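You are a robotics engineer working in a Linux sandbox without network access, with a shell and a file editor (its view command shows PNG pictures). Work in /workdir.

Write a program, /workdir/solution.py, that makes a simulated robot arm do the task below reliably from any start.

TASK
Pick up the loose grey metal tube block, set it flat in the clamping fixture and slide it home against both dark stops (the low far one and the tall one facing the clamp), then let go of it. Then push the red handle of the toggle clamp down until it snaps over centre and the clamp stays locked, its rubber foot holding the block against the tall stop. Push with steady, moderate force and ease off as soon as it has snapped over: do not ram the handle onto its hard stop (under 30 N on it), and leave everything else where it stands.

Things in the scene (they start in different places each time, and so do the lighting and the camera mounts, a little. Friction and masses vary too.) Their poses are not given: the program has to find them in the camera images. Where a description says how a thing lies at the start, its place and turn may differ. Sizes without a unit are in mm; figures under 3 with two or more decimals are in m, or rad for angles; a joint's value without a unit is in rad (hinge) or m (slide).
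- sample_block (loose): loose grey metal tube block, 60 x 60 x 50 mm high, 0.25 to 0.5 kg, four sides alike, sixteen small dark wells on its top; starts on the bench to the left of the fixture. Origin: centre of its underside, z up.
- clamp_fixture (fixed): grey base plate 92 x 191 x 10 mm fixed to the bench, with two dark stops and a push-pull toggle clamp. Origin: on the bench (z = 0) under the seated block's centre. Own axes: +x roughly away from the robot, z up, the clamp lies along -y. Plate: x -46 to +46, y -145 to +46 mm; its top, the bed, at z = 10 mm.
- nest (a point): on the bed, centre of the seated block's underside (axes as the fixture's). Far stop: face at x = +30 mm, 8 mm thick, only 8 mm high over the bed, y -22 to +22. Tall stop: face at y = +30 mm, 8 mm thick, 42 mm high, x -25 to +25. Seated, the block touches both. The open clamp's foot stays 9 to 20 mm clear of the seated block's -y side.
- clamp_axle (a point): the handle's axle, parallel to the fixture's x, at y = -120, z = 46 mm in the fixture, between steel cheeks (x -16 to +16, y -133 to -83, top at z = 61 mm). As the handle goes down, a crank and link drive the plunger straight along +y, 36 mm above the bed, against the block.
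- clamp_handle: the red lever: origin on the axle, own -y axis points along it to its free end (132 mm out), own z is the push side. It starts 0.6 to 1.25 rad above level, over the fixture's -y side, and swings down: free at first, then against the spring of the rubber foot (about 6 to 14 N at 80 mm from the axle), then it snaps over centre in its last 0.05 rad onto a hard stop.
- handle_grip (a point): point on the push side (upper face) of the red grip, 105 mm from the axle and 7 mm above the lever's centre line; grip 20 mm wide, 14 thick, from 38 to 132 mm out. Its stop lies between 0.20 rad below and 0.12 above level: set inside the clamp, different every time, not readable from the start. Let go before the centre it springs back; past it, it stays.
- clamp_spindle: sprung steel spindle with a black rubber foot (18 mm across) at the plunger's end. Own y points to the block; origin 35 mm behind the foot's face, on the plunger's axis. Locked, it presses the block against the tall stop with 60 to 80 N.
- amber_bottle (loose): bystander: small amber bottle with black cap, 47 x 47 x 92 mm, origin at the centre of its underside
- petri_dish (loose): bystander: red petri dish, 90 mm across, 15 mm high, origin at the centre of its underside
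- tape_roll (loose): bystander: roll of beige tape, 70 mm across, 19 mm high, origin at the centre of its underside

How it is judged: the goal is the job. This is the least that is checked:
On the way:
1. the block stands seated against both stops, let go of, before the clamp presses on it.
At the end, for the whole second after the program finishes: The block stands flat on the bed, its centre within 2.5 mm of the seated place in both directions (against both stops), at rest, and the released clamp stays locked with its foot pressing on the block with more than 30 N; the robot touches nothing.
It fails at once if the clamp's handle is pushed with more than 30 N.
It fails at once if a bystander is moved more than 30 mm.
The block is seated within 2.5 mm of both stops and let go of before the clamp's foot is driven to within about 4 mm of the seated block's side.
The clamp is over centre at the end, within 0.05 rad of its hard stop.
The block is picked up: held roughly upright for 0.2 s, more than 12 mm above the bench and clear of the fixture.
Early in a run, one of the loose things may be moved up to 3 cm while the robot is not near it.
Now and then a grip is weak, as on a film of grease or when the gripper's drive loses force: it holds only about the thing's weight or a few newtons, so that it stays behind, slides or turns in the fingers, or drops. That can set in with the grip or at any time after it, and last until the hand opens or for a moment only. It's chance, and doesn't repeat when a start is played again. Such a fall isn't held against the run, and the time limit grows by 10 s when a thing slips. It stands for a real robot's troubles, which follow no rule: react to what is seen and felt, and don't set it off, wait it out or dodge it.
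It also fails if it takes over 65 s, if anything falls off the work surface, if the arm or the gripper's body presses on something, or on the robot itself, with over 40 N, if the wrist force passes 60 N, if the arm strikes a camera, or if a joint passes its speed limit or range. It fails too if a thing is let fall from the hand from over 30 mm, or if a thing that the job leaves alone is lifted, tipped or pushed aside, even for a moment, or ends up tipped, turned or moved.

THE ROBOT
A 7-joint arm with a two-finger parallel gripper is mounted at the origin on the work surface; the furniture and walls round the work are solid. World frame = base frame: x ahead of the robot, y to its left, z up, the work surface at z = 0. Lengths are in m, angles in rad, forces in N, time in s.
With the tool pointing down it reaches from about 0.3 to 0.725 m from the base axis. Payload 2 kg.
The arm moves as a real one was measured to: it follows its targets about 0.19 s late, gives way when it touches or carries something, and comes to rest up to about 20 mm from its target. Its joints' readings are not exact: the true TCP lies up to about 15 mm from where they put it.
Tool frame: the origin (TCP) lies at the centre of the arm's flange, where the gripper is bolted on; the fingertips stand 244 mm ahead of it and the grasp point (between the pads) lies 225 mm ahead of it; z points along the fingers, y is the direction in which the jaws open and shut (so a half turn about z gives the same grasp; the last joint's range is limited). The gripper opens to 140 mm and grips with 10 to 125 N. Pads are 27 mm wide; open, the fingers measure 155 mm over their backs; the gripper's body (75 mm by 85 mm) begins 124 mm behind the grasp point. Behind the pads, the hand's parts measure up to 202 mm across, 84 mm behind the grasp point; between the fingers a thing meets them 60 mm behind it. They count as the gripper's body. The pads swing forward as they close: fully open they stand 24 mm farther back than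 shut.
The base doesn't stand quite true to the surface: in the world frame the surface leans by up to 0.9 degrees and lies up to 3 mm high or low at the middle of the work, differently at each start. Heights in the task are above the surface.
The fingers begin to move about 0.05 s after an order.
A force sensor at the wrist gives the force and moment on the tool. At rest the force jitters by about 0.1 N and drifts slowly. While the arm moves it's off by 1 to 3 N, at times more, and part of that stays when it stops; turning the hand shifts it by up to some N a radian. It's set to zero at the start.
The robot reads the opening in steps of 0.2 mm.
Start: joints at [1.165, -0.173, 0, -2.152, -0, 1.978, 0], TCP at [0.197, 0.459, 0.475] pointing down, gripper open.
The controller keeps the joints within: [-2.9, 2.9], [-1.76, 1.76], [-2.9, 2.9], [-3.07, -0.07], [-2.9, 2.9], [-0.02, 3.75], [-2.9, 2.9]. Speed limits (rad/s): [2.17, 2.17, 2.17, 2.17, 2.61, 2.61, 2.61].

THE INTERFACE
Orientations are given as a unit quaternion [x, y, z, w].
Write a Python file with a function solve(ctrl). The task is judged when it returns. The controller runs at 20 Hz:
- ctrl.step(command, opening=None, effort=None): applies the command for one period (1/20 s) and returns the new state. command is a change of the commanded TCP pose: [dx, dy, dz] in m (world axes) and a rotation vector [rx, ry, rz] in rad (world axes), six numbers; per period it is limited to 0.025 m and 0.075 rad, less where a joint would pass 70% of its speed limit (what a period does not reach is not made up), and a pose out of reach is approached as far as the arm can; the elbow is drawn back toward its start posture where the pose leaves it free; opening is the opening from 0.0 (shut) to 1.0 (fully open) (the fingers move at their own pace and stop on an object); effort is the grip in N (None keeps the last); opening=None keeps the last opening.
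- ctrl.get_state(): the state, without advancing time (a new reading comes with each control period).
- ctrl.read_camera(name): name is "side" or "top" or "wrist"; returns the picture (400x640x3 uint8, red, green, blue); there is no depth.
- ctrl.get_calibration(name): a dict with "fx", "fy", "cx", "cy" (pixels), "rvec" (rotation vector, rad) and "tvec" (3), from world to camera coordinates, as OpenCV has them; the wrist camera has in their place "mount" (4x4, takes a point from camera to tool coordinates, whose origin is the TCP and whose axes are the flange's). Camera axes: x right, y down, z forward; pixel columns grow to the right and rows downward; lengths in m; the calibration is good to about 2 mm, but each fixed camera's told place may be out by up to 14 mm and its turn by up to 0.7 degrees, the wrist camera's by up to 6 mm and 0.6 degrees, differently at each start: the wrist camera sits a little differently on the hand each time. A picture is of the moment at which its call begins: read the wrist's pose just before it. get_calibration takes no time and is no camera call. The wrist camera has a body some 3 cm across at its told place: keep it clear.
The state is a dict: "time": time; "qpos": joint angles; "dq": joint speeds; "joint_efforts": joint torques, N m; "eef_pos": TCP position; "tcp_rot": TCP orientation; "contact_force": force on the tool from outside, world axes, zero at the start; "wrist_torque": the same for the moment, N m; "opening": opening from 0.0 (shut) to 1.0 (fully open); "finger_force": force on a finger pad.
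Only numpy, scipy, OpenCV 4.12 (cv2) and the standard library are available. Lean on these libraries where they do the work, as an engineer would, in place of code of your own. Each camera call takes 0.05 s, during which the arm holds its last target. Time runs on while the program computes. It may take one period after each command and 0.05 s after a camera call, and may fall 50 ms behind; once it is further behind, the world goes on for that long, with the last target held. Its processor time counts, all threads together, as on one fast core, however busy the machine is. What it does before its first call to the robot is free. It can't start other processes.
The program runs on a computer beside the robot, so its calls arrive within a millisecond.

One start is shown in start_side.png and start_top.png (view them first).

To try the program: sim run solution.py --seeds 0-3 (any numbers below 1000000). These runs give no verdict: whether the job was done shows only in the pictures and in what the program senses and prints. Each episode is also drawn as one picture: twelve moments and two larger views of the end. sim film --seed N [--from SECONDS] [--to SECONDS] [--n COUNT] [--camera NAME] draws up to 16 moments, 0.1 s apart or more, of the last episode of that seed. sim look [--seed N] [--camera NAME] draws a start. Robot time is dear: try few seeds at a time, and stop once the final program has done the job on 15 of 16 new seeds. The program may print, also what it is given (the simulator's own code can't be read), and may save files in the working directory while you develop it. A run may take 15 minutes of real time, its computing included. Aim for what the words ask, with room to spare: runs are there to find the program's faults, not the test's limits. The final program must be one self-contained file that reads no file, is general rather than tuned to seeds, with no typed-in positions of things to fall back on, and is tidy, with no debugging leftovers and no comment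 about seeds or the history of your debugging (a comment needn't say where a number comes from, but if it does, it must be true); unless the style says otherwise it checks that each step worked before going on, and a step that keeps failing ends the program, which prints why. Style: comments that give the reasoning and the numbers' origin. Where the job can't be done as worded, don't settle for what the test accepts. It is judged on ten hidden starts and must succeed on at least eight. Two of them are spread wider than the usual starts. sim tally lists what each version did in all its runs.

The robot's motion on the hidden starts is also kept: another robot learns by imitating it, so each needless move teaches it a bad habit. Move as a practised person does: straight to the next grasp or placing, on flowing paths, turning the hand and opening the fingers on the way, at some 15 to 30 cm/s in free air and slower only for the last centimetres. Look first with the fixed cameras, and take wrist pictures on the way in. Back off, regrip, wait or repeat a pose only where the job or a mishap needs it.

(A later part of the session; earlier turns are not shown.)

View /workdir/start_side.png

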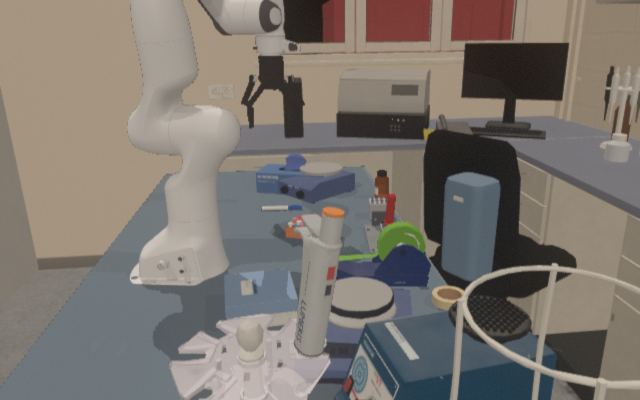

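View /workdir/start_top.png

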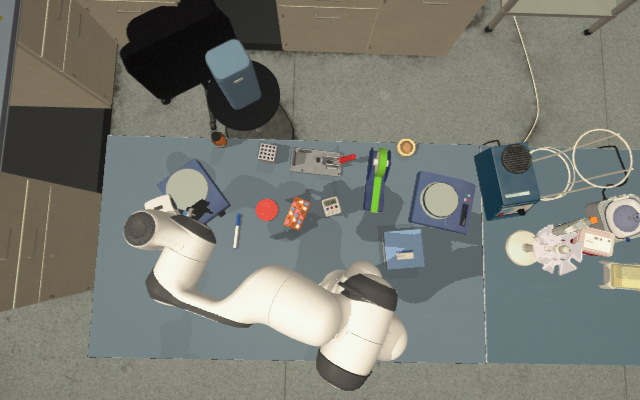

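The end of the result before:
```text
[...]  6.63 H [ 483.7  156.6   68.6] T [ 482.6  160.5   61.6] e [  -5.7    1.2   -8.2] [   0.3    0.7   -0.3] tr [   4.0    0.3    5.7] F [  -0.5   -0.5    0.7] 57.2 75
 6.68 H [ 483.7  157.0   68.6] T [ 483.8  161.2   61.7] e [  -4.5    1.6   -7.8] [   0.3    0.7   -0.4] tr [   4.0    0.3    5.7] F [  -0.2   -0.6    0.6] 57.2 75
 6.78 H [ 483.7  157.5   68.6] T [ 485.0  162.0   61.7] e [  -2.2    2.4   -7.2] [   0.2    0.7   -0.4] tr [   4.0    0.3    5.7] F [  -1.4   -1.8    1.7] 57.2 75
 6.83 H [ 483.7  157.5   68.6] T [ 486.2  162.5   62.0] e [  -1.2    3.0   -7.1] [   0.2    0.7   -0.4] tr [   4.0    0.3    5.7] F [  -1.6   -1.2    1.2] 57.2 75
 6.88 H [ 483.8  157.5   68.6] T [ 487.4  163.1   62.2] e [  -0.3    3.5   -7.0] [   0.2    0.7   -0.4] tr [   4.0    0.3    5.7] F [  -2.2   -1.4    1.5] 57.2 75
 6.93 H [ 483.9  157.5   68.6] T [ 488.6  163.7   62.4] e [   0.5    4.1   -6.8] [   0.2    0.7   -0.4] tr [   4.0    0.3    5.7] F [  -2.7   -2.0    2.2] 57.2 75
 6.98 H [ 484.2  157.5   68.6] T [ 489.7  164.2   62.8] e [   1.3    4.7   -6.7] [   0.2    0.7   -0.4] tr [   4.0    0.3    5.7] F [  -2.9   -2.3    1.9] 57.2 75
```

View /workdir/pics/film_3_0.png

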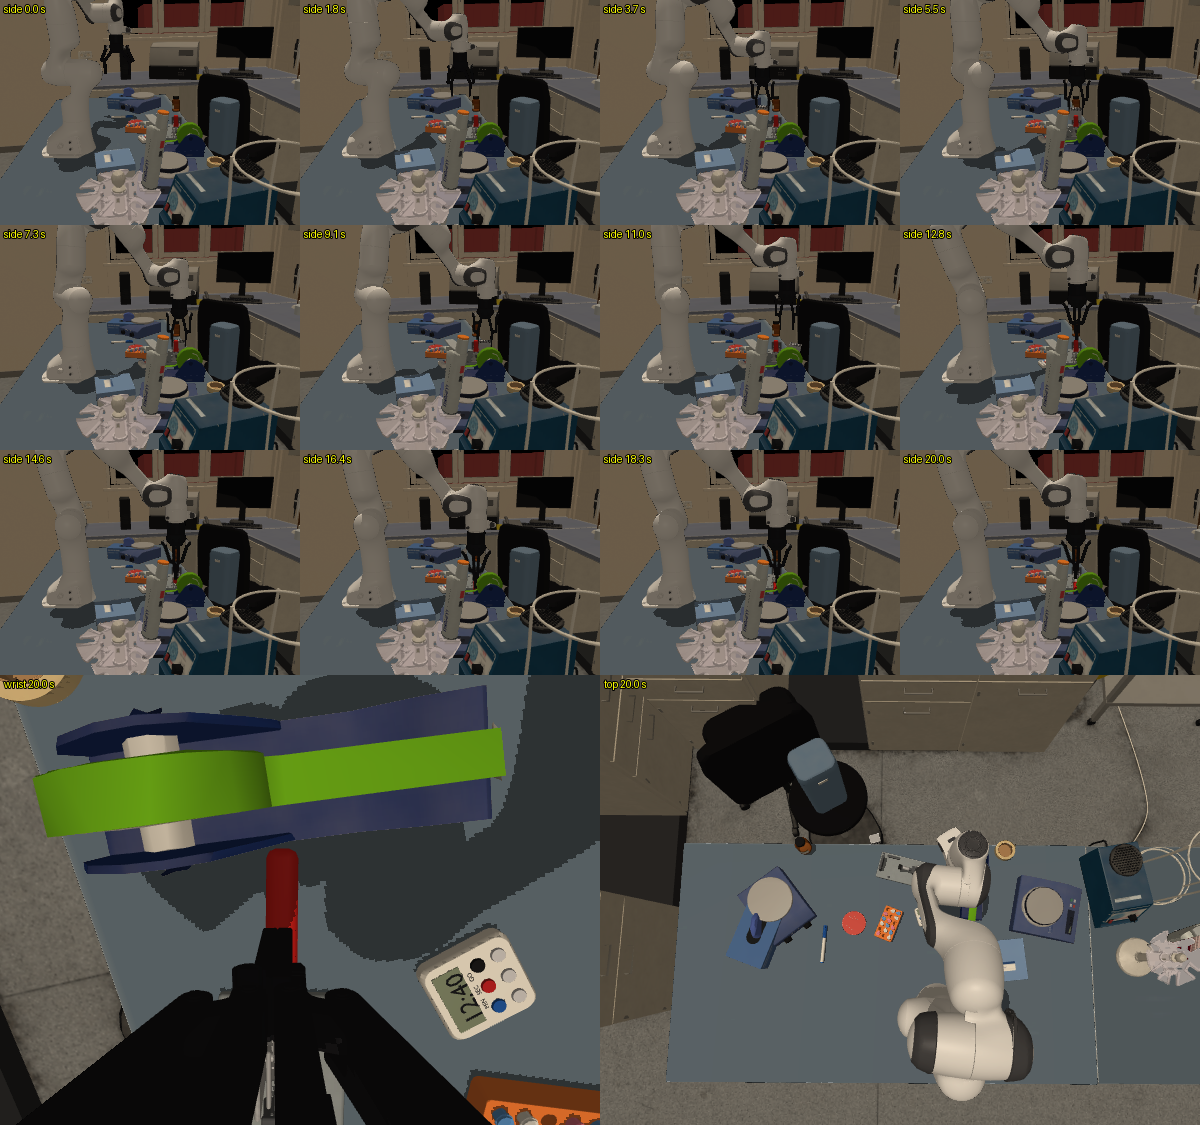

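```bash
cd /workdir; which gcc cc g++; python3 -c "import numba" ; python3 -c "import matplotlib"; cat > sur.py <<'E'
import numpy as np, pickle, glob
from scipy.spatial.transform import Rotation as Rot
A=[0,0,0,.0825,-.0825,0,.088];D=[.333,0,.316,0,.384,0,0];AL=np.array([0,-1,1,1,-1,1,1])*np.pi/2
MS=[4.97,.647,3.229,3.588,1.226,1.667,.7355+1.2]
COM=np.array([(.0039,.0021,-.0476),(-.0031,-.0287,.0035),(.0275,.0393,-.0665),(-.0532,.1044,.0275),(-.012,.0411,-.0384),(.0601,-.0141,-.0105),(.004,-.002,.135)])
IN=np.array([(.703,.707,.009),(.008,.028,.026),(.037,.036,.011),(.026,.02,.028),(.036,.029,.009),(.002,.004,.005),(.022,.02,.007)])
Q0=np.array([1.165,-.173,0,-2.152,0,1.978,0])
def frames(q):
    T=np.eye(4);F=[]
    for i in range(7):
        c,s,ca,sa=np.cos(q[i]),np.sin(q[i]),np.cos(AL[i]),np.sin(AL[i])
        T=T@np.array([[c,-s,0,A[i]],[s*ca,c*ca,-sa,-sa*D[i]],[s*sa,c*sa,ca,ca*D[i]],[0,0,0,1]]);F.append(T)
    return np.array(F)
def fk(q):
    F=frames(q);T=F[-1].copy();T[:3,3]+=.107*T[:3,2]
    z=F[:,:3,2];return T,np.r_[np.cross(z,T[:3,3]-F[:,:3,3]).T,z.T],F
def dyn(F):
    M=np.zeros((7,7));g=np.zeros(7);z=F[:,:3,2]
    for i in range(7):
        c=F[i,:3,:3]@COM[i]+F[i,:3,3];Jv=np.cross(z,c-F[:,:3,3]).T;Jw=z.T.copy();Jv[:,i+1:]=0;Jw[:,i+1:]=0
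        R=F[i,:3,:3];M+=MS[i]*Jv.T@Jv+Jw.T@R@np.diag(IN[i])@R.T@Jw;g+=MS[i]*9.81*Jv[2]
    return M,g
def ik(q,T,null=.1):
    for it in range(3):
        X,J,_=fk(q);e=np.r_[T[:3,3]-X[:3,3],Rot.from_matrix(T[:3,:3]@X[:3,:3].T).as_rotvec()];P=np.linalg.pinv(J)
        q=q+P@e+(null*(np.eye(7)-P@J)@(Q0-q) if it==0 else 0)
    return q
def mat(p,q):
    T=np.eye(4);T[:3,:3]=Rot.from_quat(q).as_matrix();T[:3,3]=p;return T
E
cat > id1.py <<'E'
from sur import *
np.set_printoptions(precision=2,suppress=True,linewidth=220)
log,_,_=pickle.load(open('d/p1.pkl','rb'))
s=log[100][2];print(fk(s['qpos'])[0],mat(s['eef_pos'],s['tcp_rot']))
qd=log[0][2]['qpos'].copy()
for i,(P,q,s) in enumerate(log):
    qd=ik(qd,mat(P,q));X,J,F=fk(s['qpos']);M,g=dyn(F)
    K=J.T@np.diag([400]*3+[15]*3)@J+np.diag([40,30,50,25,35,25,10])
    if i%5==0: print('%.2f'%s['time'],np.degrees(qd-s['qpos']),s['dq'],K@(qd-s['qpos']),s['joint_efforts']-g)
E
python3 id1.py
```

```text
[[ 0.25  0.97 -0.01  0.43]
 [ 0.97 -0.25 -0.02  0.29]
 [-0.02 -0.   -1.    0.33]
 [ 0.    0.    0.    1.  ]] [[ 0.25  0.97 -0.01  0.43]
 [ 0.97 -0.25 -0.02  0.29]
 [-0.02 -0.   -1.    0.33]
 [ 0.    0.    0.    1.  ]]
0.10 [-0.   -0.   -0.    0.   -0.   -0.01 -0.01] [ 0. -0. -0.  0. -0.  0.  0.] [-0.01 -0.01 -0.01  0.   -0.   -0.   -0.  ] [-0.1   0.01 -0.13 -0.56 -0.02 -0.1  -0.06]
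0.35 [-0.34 -0.21 -0.49 -0.51 -0.1   0.31 -1.04] [-0.  0. -0. -0. -0. -0.  0.] [-1.69  0.17 -1.93 -0.69 -0.28  0.   -0.25] [-0.78  0.03 -0.92 -0.83 -0.14 -0.09 -0.13]
0.65 [-1.53 -0.83 -1.2  -1.74 -0.52  1.49 -3.87] [-0.07  0.   -0.14 -0.07  0.    0.02 -0.22] [-5.61  0.1  -5.75 -1.89 -1.14  0.42 -1.03] [-1.86 -0.74 -1.12 -0.76 -0.63  0.47 -0.54]
0.90 [-2.45 -1.09 -2.68 -2.73 -1.28  2.56 -6.8 ] [-0.16  0.   -0.21 -0.13 -0.02  0.12 -0.46] [-10.34   0.55 -11.23  -3.18  -2.3    0.74  -1.78] [-2.52 -1.02 -1.88 -1.01 -1.04  0.43 -0.59]
1.20 [-1.58  0.09 -2.78 -1.39 -1.32  2.35 -6.09] [-0.27  0.   -0.28 -0.13 -0.03  0.16 -0.62] [-8.16  1.34 -9.67 -1.97 -2.11  0.91 -1.69] [-0.01 -0.15  0.71 -0.46 -0.85  0.44 -0.45]
1.45 [-1.41  2.19 -3.83  0.26 -1.1   2.56 -7.41] [-0.24  0.11 -0.22 -0.02 -0.01  0.16 -0.6 ] [ -9.33   3.63 -11.92  -1.11  -2.11   1.22  -2.01] [-1.83  0.83 -1.15 -0.76 -1.02  0.49 -0.6 ]
1.75 [ 0.63  2.28 -3.07  1.7  -0.44  1.05 -4.26] [-0.24  0.16 -0.13  0.01  0.    0.15 -0.46] [-3.36  2.27 -6.55  1.27 -1.07  0.94 -1.27] [ 0.46 -0.5   1.1   1.43 -0.4   0.47 -0.45]
2.00 [ 1.53  2.04 -3.06  2.13  0.07  0.47 -3.13] [-0.15  0.11  0.    0.06  0.    0.04 -0.22] [-1.26  1.28 -5.02  2.3  -0.45  0.87 -0.94] [-1.05 -0.03 -0.35  1.37 -0.03  0.55 -0.5 ]
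2.30 [ 2.6   0.99 -2.77  1.37  0.16  0.23 -1.29] [-0.04  0.03  0.01  0.03 -0.01  0.   -0.05] [ 1.8   0.12 -2.42  1.92 -0.06  0.66 -0.49] [-0.92 -0.12  1.32  1.2   0.2   0.5  -0.49]
2.55 [ 3.03  0.87 -3.17  1.24  0.18  0.23 -1.16] [-0.06 -0.    0.08  0.    0.    0.   -0.  ] [ 2.1   0.04 -2.78  1.79 -0.02  0.63 -0.44] [-1.52  0.13  0.78  1.17  0.24  0.55 -0.51]
2.80 [ 3.94  0.87 -4.15  1.24  0.19  0.23 -1.16] [-0.08 -0.    0.07 -0.   -0.    0.   -0.  ] [ 2.59  0.07 -3.77  1.75  0.    0.61 -0.42] [-1.47  0.19  0.76  1.14  0.27  0.49 -0.51]
3.05 [ 4.91  0.87 -5.09  1.24  0.19  0.23 -1.16] [-0.07 -0.    0.07  0.    0.    0.   -0.  ] [ 3.32  0.1  -4.55  1.72  0.02  0.61 -0.43] [-1.43  0.21  0.8   1.13  0.32  0.52 -0.54]
3.35 [ 6.    0.87 -6.18  1.23  0.2   0.24 -1.15] [-0.06  0.    0.06  0.    0.   -0.   -0.  ] [ 4.08  0.12 -5.5   1.7   0.04  0.61 -0.43] [-1.43  0.21  0.76  1.12  0.36  0.49 -0.53]
3.60 [ 6.64  1.58 -6.87  0.36  0.48  1.79 -1.34] [-0.06  0.03  0.05 -0.   -0.    0.04 -0.  ] [ 4.52  2.66 -6.13 -0.63  0.25  0.9  -0.46] [-1.46  0.97  0.81  0.15  0.43  0.55 -0.57]
3.85 [ 7.11  2.54 -7.4  -1.41  1.28  4.28 -1.86] [-0.06  0.17  0.05 -0.07  0.03  0.25 -0.02] [ 4.9   6.91 -6.56 -5.04  0.82  1.16 -0.55] [-1.44  1.45  0.81 -1.65  0.63  0.45 -0.54]
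4.10 [ 7.22  1.87 -7.49 -1.07  1.76  3.43 -2.19] [-0.05  0.21  0.05 -0.11  0.02  0.29 -0.02] [ 4.95  4.83 -6.61 -3.52  1.11  1.03 -0.6 ] [-1.45 -0.44  0.77 -0.27  0.63  0.62 -0.56]
4.35 [ 7.31  0.07 -7.56 -0.35  1.65  1.25 -2.11] [-0.05  0.07  0.04 -0.02  0.    0.08  0.  ] [ 4.95 -0.06 -6.74  0.    1.01  0.77 -0.57] [-1.5  -1.22  0.78  0.03  0.65  0.59 -0.52]
4.60 [ 7.56 -0.17 -7.81 -0.33  1.61  0.93 -2.09] [-0.04  0.    0.04 -0.    0.    0.01 -0.  ] [ 5.15 -0.57 -6.93  0.26  0.97  0.66 -0.56] [-1.46 -0.51  0.79 -0.36  0.58  0.53 -0.52]
4.85 [ 7.91 -0.18 -8.15 -0.33  1.59  0.91 -2.07] [-0.04 -0.    0.04  0.   -0.    0.    0.  ] [ 5.4  -0.56 -7.22  0.25  0.95  0.64 -0.56] [-1.49 -0.47  0.83 -0.36  0.58  0.55 -0.53]
5.10 [ 8.3  -0.18 -8.54 -0.33  1.58  0.91 -2.07] [-0.03  0.    0.03  0.    0.    0.   -0.  ] [ 5.67 -0.56 -7.57  0.25  0.94  0.64 -0.56] [-1.43 -0.47  0.79 -0.37  0.53  0.54 -0.54]
5.40 [ 8.78 -0.19 -9.02 -0.33  1.57  0.9  -2.07] [-0.03 -0.    0.03 -0.   -0.   -0.    0.  ] [ 6.   -0.56 -8.    0.24  0.93  0.64 -0.56] [-1.45 -0.47  0.8  -0.36  0.51  0.54 -0.54]
5.65 [ 8.72 -0.95 -9.74 -0.6   1.31  0.43 -2.68] [-0.04  0.    0.01  0.    0.   -0.   -0.02] [  4.46  -1.84 -10.12   0.54   0.69   0.48  -0.67] [-1.93 -1.05  0.42 -0.25  0.46  0.44 -0.56]
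5.90 [  8.74  -3.31 -11.56  -1.28   0.38  -1.33  -3.84] [-0.16 -0.05 -0.    0.    0.   -0.   -0.16] [  0.97  -5.92 -15.25   1.69  -0.1   -0.14  -0.86] [-2.44 -3.08 -1.1  -0.07  0.35 -0.27 -0.57]
6.15 [ 10.07  -4.77 -13.95  -1.43  -1.06  -3.27  -4.03] [-0.21 -0.2  -0.12 -0.01  0.   -0.17 -0.31] [ -0.19  -8.32 -19.4    2.36  -1.22  -1.07  -0.92] [-1.9  -2.77 -1.23 -0.66 -0.07 -0.89 -0.58]
6.40 [ 12.17  -4.03 -15.24  -0.8   -2.4   -3.1   -2.65] [-0.22 -0.22 -0.13 -0.   -0.   -0.2  -0.33] [  2.78  -7.25 -19.     2.58  -2.15  -1.01  -0.75] [-0.83 -1.6  -0.18 -0.82 -0.49 -0.87 -0.55]
6.65 [ 14.78  -2.58 -16.03  -0.19  -3.13  -2.28  -0.58] [-0.15 -0.12 -0.04  0.   -0.   -0.11 -0.2 ] [  7.81  -4.66 -16.44   1.96  -2.5   -0.77  -0.43] [-0.39 -1.12  0.25 -0.39 -0.73 -0.9  -0.52]
6.90 [ 16.77  -1.76 -16.71  -0.09  -3.32  -1.57   0.84] [-0.04 -0.02 -0.    0.   -0.   -0.02 -0.04] [ 11.47  -2.94 -14.78   1.19  -2.46  -0.59  -0.17] [-0.87 -1.4   0.48 -0.16 -0.68 -0.86 -0.5 ]
7.15 [ 17.39  -1.75 -17.19  -0.09  -3.39  -1.5    1.07] [-0.02 -0.    0.02 -0.   -0.   -0.   -0.  ] [ 12.14  -2.93 -14.96   1.21  -2.48  -0.54  -0.13] [-1.51 -1.61  0.87 -0.05 -0.62 -0.88 -0.57]
7.40 [ 18.23  -1.77 -18.02  -0.09  -3.43  -1.49   1.13] [-0.05  0.    0.05  0.   -0.   -0.   -0.  ] [ 12.71  -2.99 -15.7    1.25  -2.49  -0.52  -0.11] [-1.45 -1.62  0.78 -0.13 -0.54 -0.84 -0.55]
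7.65 [ 19.07  -1.78 -18.85  -0.09  -3.46  -1.49   1.18] [-0.04  0.    0.05  0.    0.    0.   -0.  ] [ 13.31  -3.05 -16.41   1.29  -2.5   -0.5   -0.09] [-1.44 -1.57  0.78 -0.08 -0.49 -0.83 -0.5 ]
7.95 [ 19.91  -1.77 -19.68  -0.1   -3.47  -1.47   1.23] [-0.04 -0.    0.04 -0.    0.   -0.   -0.  ] [ 13.9   -3.08 -17.13   1.31  -2.49  -0.49  -0.08] [-1.46 -1.54  0.76 -0.1  -0.42 -0.84 -0.54]
8.20 [ 20.41  -0.87 -20.29  -0.97  -3.06   0.24   0.93] [-0.04 -0.    0.03 -0.02  0.   -0.   -0.  ] [ 14.1   -0.21 -17.85  -1.22  -2.18  -0.17  -0.11] [-1.46 -0.34  0.8  -1.08 -0.31 -0.63 -0.54]
8.45 [ 20.61   1.63 -20.74  -1.92  -1.6    4.25  -0.1 ] [-0.03  0.07  0.03 -0.14  0.    0.19 -0.01] [ 14.12   5.57 -18.42  -4.99  -1.12   1.16  -0.28] [-1.48  1.77  0.8  -1.41 -0.15  0.63 -0.5 ]
8.70 [ 20.22   1.91 -20.43  -1.1   -0.06   3.71  -1.11] [-0.03  0.21  0.03 -0.13 -0.    0.31 -0.01] [ 14.01   4.83 -17.96  -3.55  -0.09   1.16  -0.45] [-1.48 -0.09  0.8  -0.26  0.12  0.62 -0.57]
8.95 [ 19.73   0.01 -19.95  -0.35   0.23   1.39  -1.25] [-0.03  0.09  0.03 -0.01 -0.    0.09 -0.  ] [ 13.66  -0.13 -17.53   0.09   0.01   0.88  -0.45] [-1.52 -1.23  0.8   0.14  0.22  0.66 -0.57]
9.20 [ 19.57  -0.29 -19.77  -0.34   0.23   1.04  -1.24] [-0.03  0.    0.03  0.   -0.    0.01  0.  ] [ 13.55  -0.74 -17.36   0.4   -0.     0.77  -0.45] [-1.46 -0.41  0.8  -0.32  0.22  0.55 -0.52]
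9.45 [ 19.59  -0.29 -19.79  -0.34   0.23   1.02  -1.24] [-0.02 -0.    0.02  0.   -0.   -0.    0.  ] [ 13.57  -0.72 -17.38   0.38  -0.     0.76  -0.45] [-1.5  -0.4   0.82 -0.3   0.21  0.58 -0.52]
9.70 [ 19.73  -0.28 -19.93  -0.34   0.23   1.02  -1.24] [-0.03  0.    0.02  0.   -0.   -0.   -0.  ] [ 13.66  -0.72 -17.5    0.37  -0.     0.75  -0.45] [-1.49 -0.44  0.79 -0.3   0.25  0.61 -0.53]
10.00 [ 19.97  -0.28 -20.17  -0.34   0.24   1.03  -1.24] [-0.02  0.    0.02 -0.   -0.    0.   -0.  ] [ 13.83  -0.7  -17.71   0.36   0.     0.76  -0.45] [-1.47 -0.39  0.8  -0.31  0.23  0.59 -0.56]
10.25 [ 20.06   0.47 -20.26  -0.65   0.68   1.96  -1.56] [-0.02  0.    0.02 -0.01  0.    0.03  0.  ] [ 13.91   1.19 -17.77  -1.03   0.32   0.87  -0.5 ] [-1.48  0.59  0.79 -1.    0.25  0.6  -0.54]
10.50 [ 20.03   0.46 -20.23  -0.4    0.9    1.56  -1.7 ] [-0.02  0.04  0.02 -0.02  0.    0.06  0.  ] [ 13.9    0.94 -17.74  -0.65   0.46   0.74  -0.53] [-1.5   0.18  0.78 -0.57  0.31  0.63 -0.57]
10.75 [ 20.07   0.09 -20.28  -0.32   0.89   1.21  -1.7 ] [-0.01  0.    0.02  0.    0.    0.   -0.  ] [ 13.91   0.03 -17.79  -0.04   0.43   0.72  -0.52] [-1.49  0.14  0.82 -0.56  0.28  0.63 -0.54]
11.00 [ 20.18   0.08 -20.38  -0.32   0.89   1.19  -1.7 ] [-0.01  0.    0.02 -0.   -0.    0.    0.  ] [ 13.99   0.04 -17.88  -0.05   0.43   0.71  -0.52] [-1.5   0.14  0.82 -0.57  0.28  0.58 -0.56]
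11.25 [ 20.31   0.08 -20.51  -0.32   0.89   1.19  -1.69] [-0.02 -0.    0.01 -0.    0.    0.    0.  ] [ 14.08   0.04 -17.99  -0.06   0.43   0.71  -0.52] [-1.46  0.15  0.8  -0.59  0.28  0.57 -0.51]
11.55 [ 20.48   0.06 -20.68  -0.31   0.88   1.16  -1.69] [-0.01  0.    0.01 -0.   -0.   -0.   -0.  ] [ 14.2    0.   -18.14  -0.03   0.42   0.7   -0.52] [-1.43  0.16  0.83 -0.61  0.27  0.58 -0.54]
11.80 [ 20.78  -2.22 -20.94   0.72  -0.43  -1.97  -0.74] [-0.01 -0.01  0.01 -0.    0.   -0.   -0.  ] [ 14.41  -5.76 -18.38   4.28  -0.53   0.19  -0.35] [-1.47 -2.38  0.84  1.29  0.23  0.19 -0.5 ]
12.05 [ 21.88  -5.75 -21.64   3.29  -2.92  -8.27   1.15] [-0.01 -0.26  0.01  0.21  0.   -0.46 -0.  ] [ 15.75 -15.62 -18.4   12.34  -2.28  -1.17  -0.07] [-1.49 -4.65  0.78  2.7   0.15 -0.79 -0.51]
12.30 [ 23.51  -4.02 -22.67   3.21  -4.27  -6.65   2.25] [-0.01 -0.34  0.01  0.3   0.   -0.58  0.  ] [ 17.23 -12.26 -18.89  10.21  -2.99  -1.13   0.1 ] [-1.45 -0.62  0.82  0.06  0.06 -0.97 -0.48]
12.55 [ 24.85  -1.25 -23.86   1.16  -4.64  -2.37   2.55] [-0.01 -0.1   0.01  0.08  0.   -0.15 -0.  ] [ 17.57  -3.74 -20.57   3.13  -3.04  -0.61   0.2 ] [-1.44  0.91  0.8  -0.54  0.04 -0.97 -0.49]
12.80 [ 25.73  -1.06 -24.71   0.95  -4.8   -1.77   2.68] [-0.01 -0.    0.01 -0.    0.   -0.01 -0.  ] [ 18.09  -3.16 -21.41   2.67  -3.13  -0.37   0.23] [-1.47 -0.38  0.81  0.51  0.08 -0.86 -0.47]
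13.10 [ 26.32  -1.11 -25.28   0.94  -4.91  -1.75   2.75] [-0.01 -0.    0.   -0.    0.   -0.    0.  ] [ 18.51  -3.31 -21.9    2.77  -3.19  -0.32   0.25] [-1.48 -0.36  0.78  0.55  0.12 -0.85 -0.53]
13.35 [ 26.34  -2.08 -25.98   0.09  -5.54  -1.7    2.39] [-0.02  0.   -0.   -0.   -0.   -0.01 -0.02] [ 17.17  -4.43 -23.87   2.34  -3.81  -0.41   0.18] [-1.84 -0.72  0.28  0.24 -0.   -0.84 -0.55]
13.60 [ 26.42  -5.33 -27.72  -2.56  -7.69  -1.49   2.06] [-0.14 -0.03 -0.03 -0.05 -0.   -0.01 -0.16] [ 13.78  -8.4  -28.84   1.32  -5.79  -0.55   0.2 ] [-2.3  -2.57 -1.72 -0.91 -0.33 -0.88 -0.58]
13.85 [ 26.96  -8.17 -29.01  -3.88 -11.06  -1.84   3.24] [-0.18 -0.21 -0.18 -0.21  0.   -0.01 -0.33] [ 12.24 -12.47 -31.78   1.98  -8.41  -0.55   0.43] [-1.78 -2.71 -1.15 -0.6  -1.   -0.85 -0.55]
14.10 [ 28.41  -8.68 -29.39  -2.94 -13.71  -2.42   5.77] [-0.2  -0.24 -0.18 -0.22 -0.07 -0.01 -0.33] [ 14.59 -13.22 -30.53   3.51  -9.99  -0.46   0.82] [-0.84 -1.71 -0.13 -0.57 -1.01 -0.82 -0.53]
14.35 [ 30.74  -8.01 -29.53  -1.35 -14.88  -2.91   8.6 ] [-0.15 -0.13 -0.08 -0.13 -0.04  0.   -0.21] [ 19.33 -12.36 -27.33   4.96 -10.3   -0.32   1.24] [-0.46 -1.36  0.26 -0.48 -0.96 -0.77 -0.48]
14.60 [ 32.93  -7.37 -30.05  -0.34 -15.35  -3.1   10.54] [-0.05 -0.03  0.   -0.03 -0.    0.   -0.05] [ 23.13 -11.74 -25.42   5.89 -10.27  -0.15   1.56] [-0.85 -1.49  0.3  -0.5  -0.94 -0.71 -0.52]
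14.85 [ 33.7   -7.45 -30.54  -0.16 -15.65  -3.19  11.06] [-0.02  0.    0.01  0.    0.   -0.   -0.01] [ 23.97 -12.05 -25.51   6.32 -10.42  -0.08   1.66] [-1.47 -1.68  0.91 -0.49 -0.79 -0.65 -0.53]
15.10 [ 34.58  -7.57 -31.3   -0.13 -15.84  -3.25  11.36] [-0.05  0.    0.05  0.    0.    0.   -0.01] [ 24.68 -12.45 -26.09   6.62 -10.51  -0.02   1.73] [-1.41 -1.64  0.83 -0.52 -0.53 -0.68 -0.52]
15.35 [ 35.47  -7.65 -32.13  -0.11 -15.96  -3.28  11.57] [-0.04  0.    0.04 -0.01 -0.   -0.   -0.  ] [ 25.32 -12.83 -26.81   6.92 -10.56   0.04   1.79] [-1.41 -1.6   0.83 -0.54 -0.33 -0.7  -0.52]
which: no gcc in (/usr/local/sbin:/usr/local/bin:/usr/sbin:/usr/bin:/sbin:/bin)
which: no cc in (/usr/local/sbin:/usr/local/bin:/usr/sbin:/usr/bin:/sbin:/bin)
which: no g++ in (/usr/local/sbin:/usr/local/bin:/usr/sbin:/usr/bin:/sbin:/bin)
Traceback (most recent call last):
  File "<string>", line 1, in <module>
    import numba
ModuleNotFoundError: No module named 'numba'
Traceback (most recent call last):
  File "<string>", line 1, in <module>
    import matplotlib
ModuleNotFoundError: No module named 'matplotlib'
```

```bash
cd /workdir; cat >> sur.py <<'E'
KQ=np.array([40,30,50,25,35,25,10.]);DQ=np.array([4,6,5,5,3,2,1.]);KX=np.diag([400.]*3+[15.]*3);DX=np.diag([37.]*3+[2.]*3)
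P0=np.r_[1.15,1.,1.,.8,.75,.7,.5, .1, 1.,1., .04, .01, 0.,1.,1.,.1]  # friction, armature, k, d, delay, null, viscous, kx, dx, wrist armature
class Sim:
    def __init__(s,p=P0,q=Q0):
        s.p=p;s.q=q.copy();s.v=np.zeros(7);s.qd=q.copy();s.T=fk(q)[0];s.t=0;s.hist=[q.copy()]*4;s.f=np.zeros(7);s.ext=lambda T,v:np.zeros(6);s.F=np.zeros(6)
    def tick(s,T=None):
        p=s.p
        if T is not None: s.T=T
        s.qd=ik(s.qd,s.T,p[11]);s.hist=[s.qd]+s.hist[:3]
        X,J,F=fk(s.q);M,_=dyn(F);M=M+np.diag([p[7]]*4+[p[15]]*3);q0=s.q.copy()
        K=p[8]*np.diag(KQ)+p[13]*J.T@KX@J;Dm=p[9]*np.diag(DQ)+p[14]*J.T@DX@J+p[12]*np.eye(7)
        n=10;h=.05/n;Ai=np.linalg.inv(M+h*Dm);H=np.array(s.hist);d=np.diag(Ai)
        for k in range(n):
            a=np.clip((p[10]-(k+.5)*h)/.05+.5,0,2.99);i=int(a);qd=H[i]+(a-i)*(H[i+1]-H[i])
            Y=X.copy();dx=J@(s.q-q0);Y[:3,3]+=dx[:3]+np.cross(dx[3:],.225*X[:3,2])+.225*X[:3,2];s.F=s.ext(Y,J@s.v)
            W=np.r_[s.F[:3],np.cross(.225*X[:3,2],s.F[:3])]
            v=Ai@(M@s.v+h*(K@(qd-s.q)+J.T@W+s.f))
            for it in range(2):
              for j in range(7):
                f=min(p[j],max(-p[j],s.f[j]-v[j]/(h*d[j])));v=v+Ai[j]*(h*(f-s.f[j]));s.f[j]=f
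            s.v=v;s.q=s.q+h*v
        s.t+=.05;return fk(s.q)[0]
E
cat > id2.py <<'E'
import os;os.environ['OPENBLAS_NUM_THREADS']='1'
from sur import *
from scipy.optimize import least_squares
from multiprocessing import Pool
np.set_printoptions(precision=2,suppress=True,linewidth=220)
log,_,_=pickle.load(open('d/p1.pkl','rb'))
S1=[(s['time'],mat(P,q),s) for P,q,s in log]
def run(p):
    m=Sim(p,log[0][2]['qpos']);r=[];m.t=S1[0][0]-.05
    for t,T,s in S1:
        while m.t<t-.075: m.tick()
        X=m.tick(T);Y=mat(s['eef_pos'],s['tcp_rot'])
        r.append(np.r_[((X-Y)@[0,0,.225,1])[:3]*1e3,np.degrees(Rot.from_matrix(X[:3,:3]@Y[:3,:3].T).as_rotvec())*3])
    return np.array(r)
f=lambda p:run(p).ravel()
def g(p):return f(p)
if __name__=='__main__':
    print(run(P0).std(0))
    with Pool(4) as P:
        def jac(p):
            h=np.maximum(abs(p)*.04,.003);R=P.map(g,[p]+[p+h[i]*np.eye(len(p))[i] for i in range(len(p))]);return np.array([(R[i+1]-R[0])/h[i] for i in range(len(p))]).T
        o=least_squares(g,P0+1e-3,jac,bounds=(0,5),x_scale=np.maximum(P0,.02),max_nfev=14)
    print(o.x,run(o.x).std(0));np.save('d/P.npy',o.x)
E
time python3 id2.py
```

```text
[3.04 3.94 3.68 1.33 0.54 1.43]
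[0.65 0.97 1.04 0.61 1.28 1.3  0.64 0.1  1.89 2.01 0.12 0.   0.   1.27 1.08 0.03] [1.28 1.03 0.88 1.09 0.6  1.25]

real	1m0.692s
user	2m52.812s
sys	0m0.235s
```

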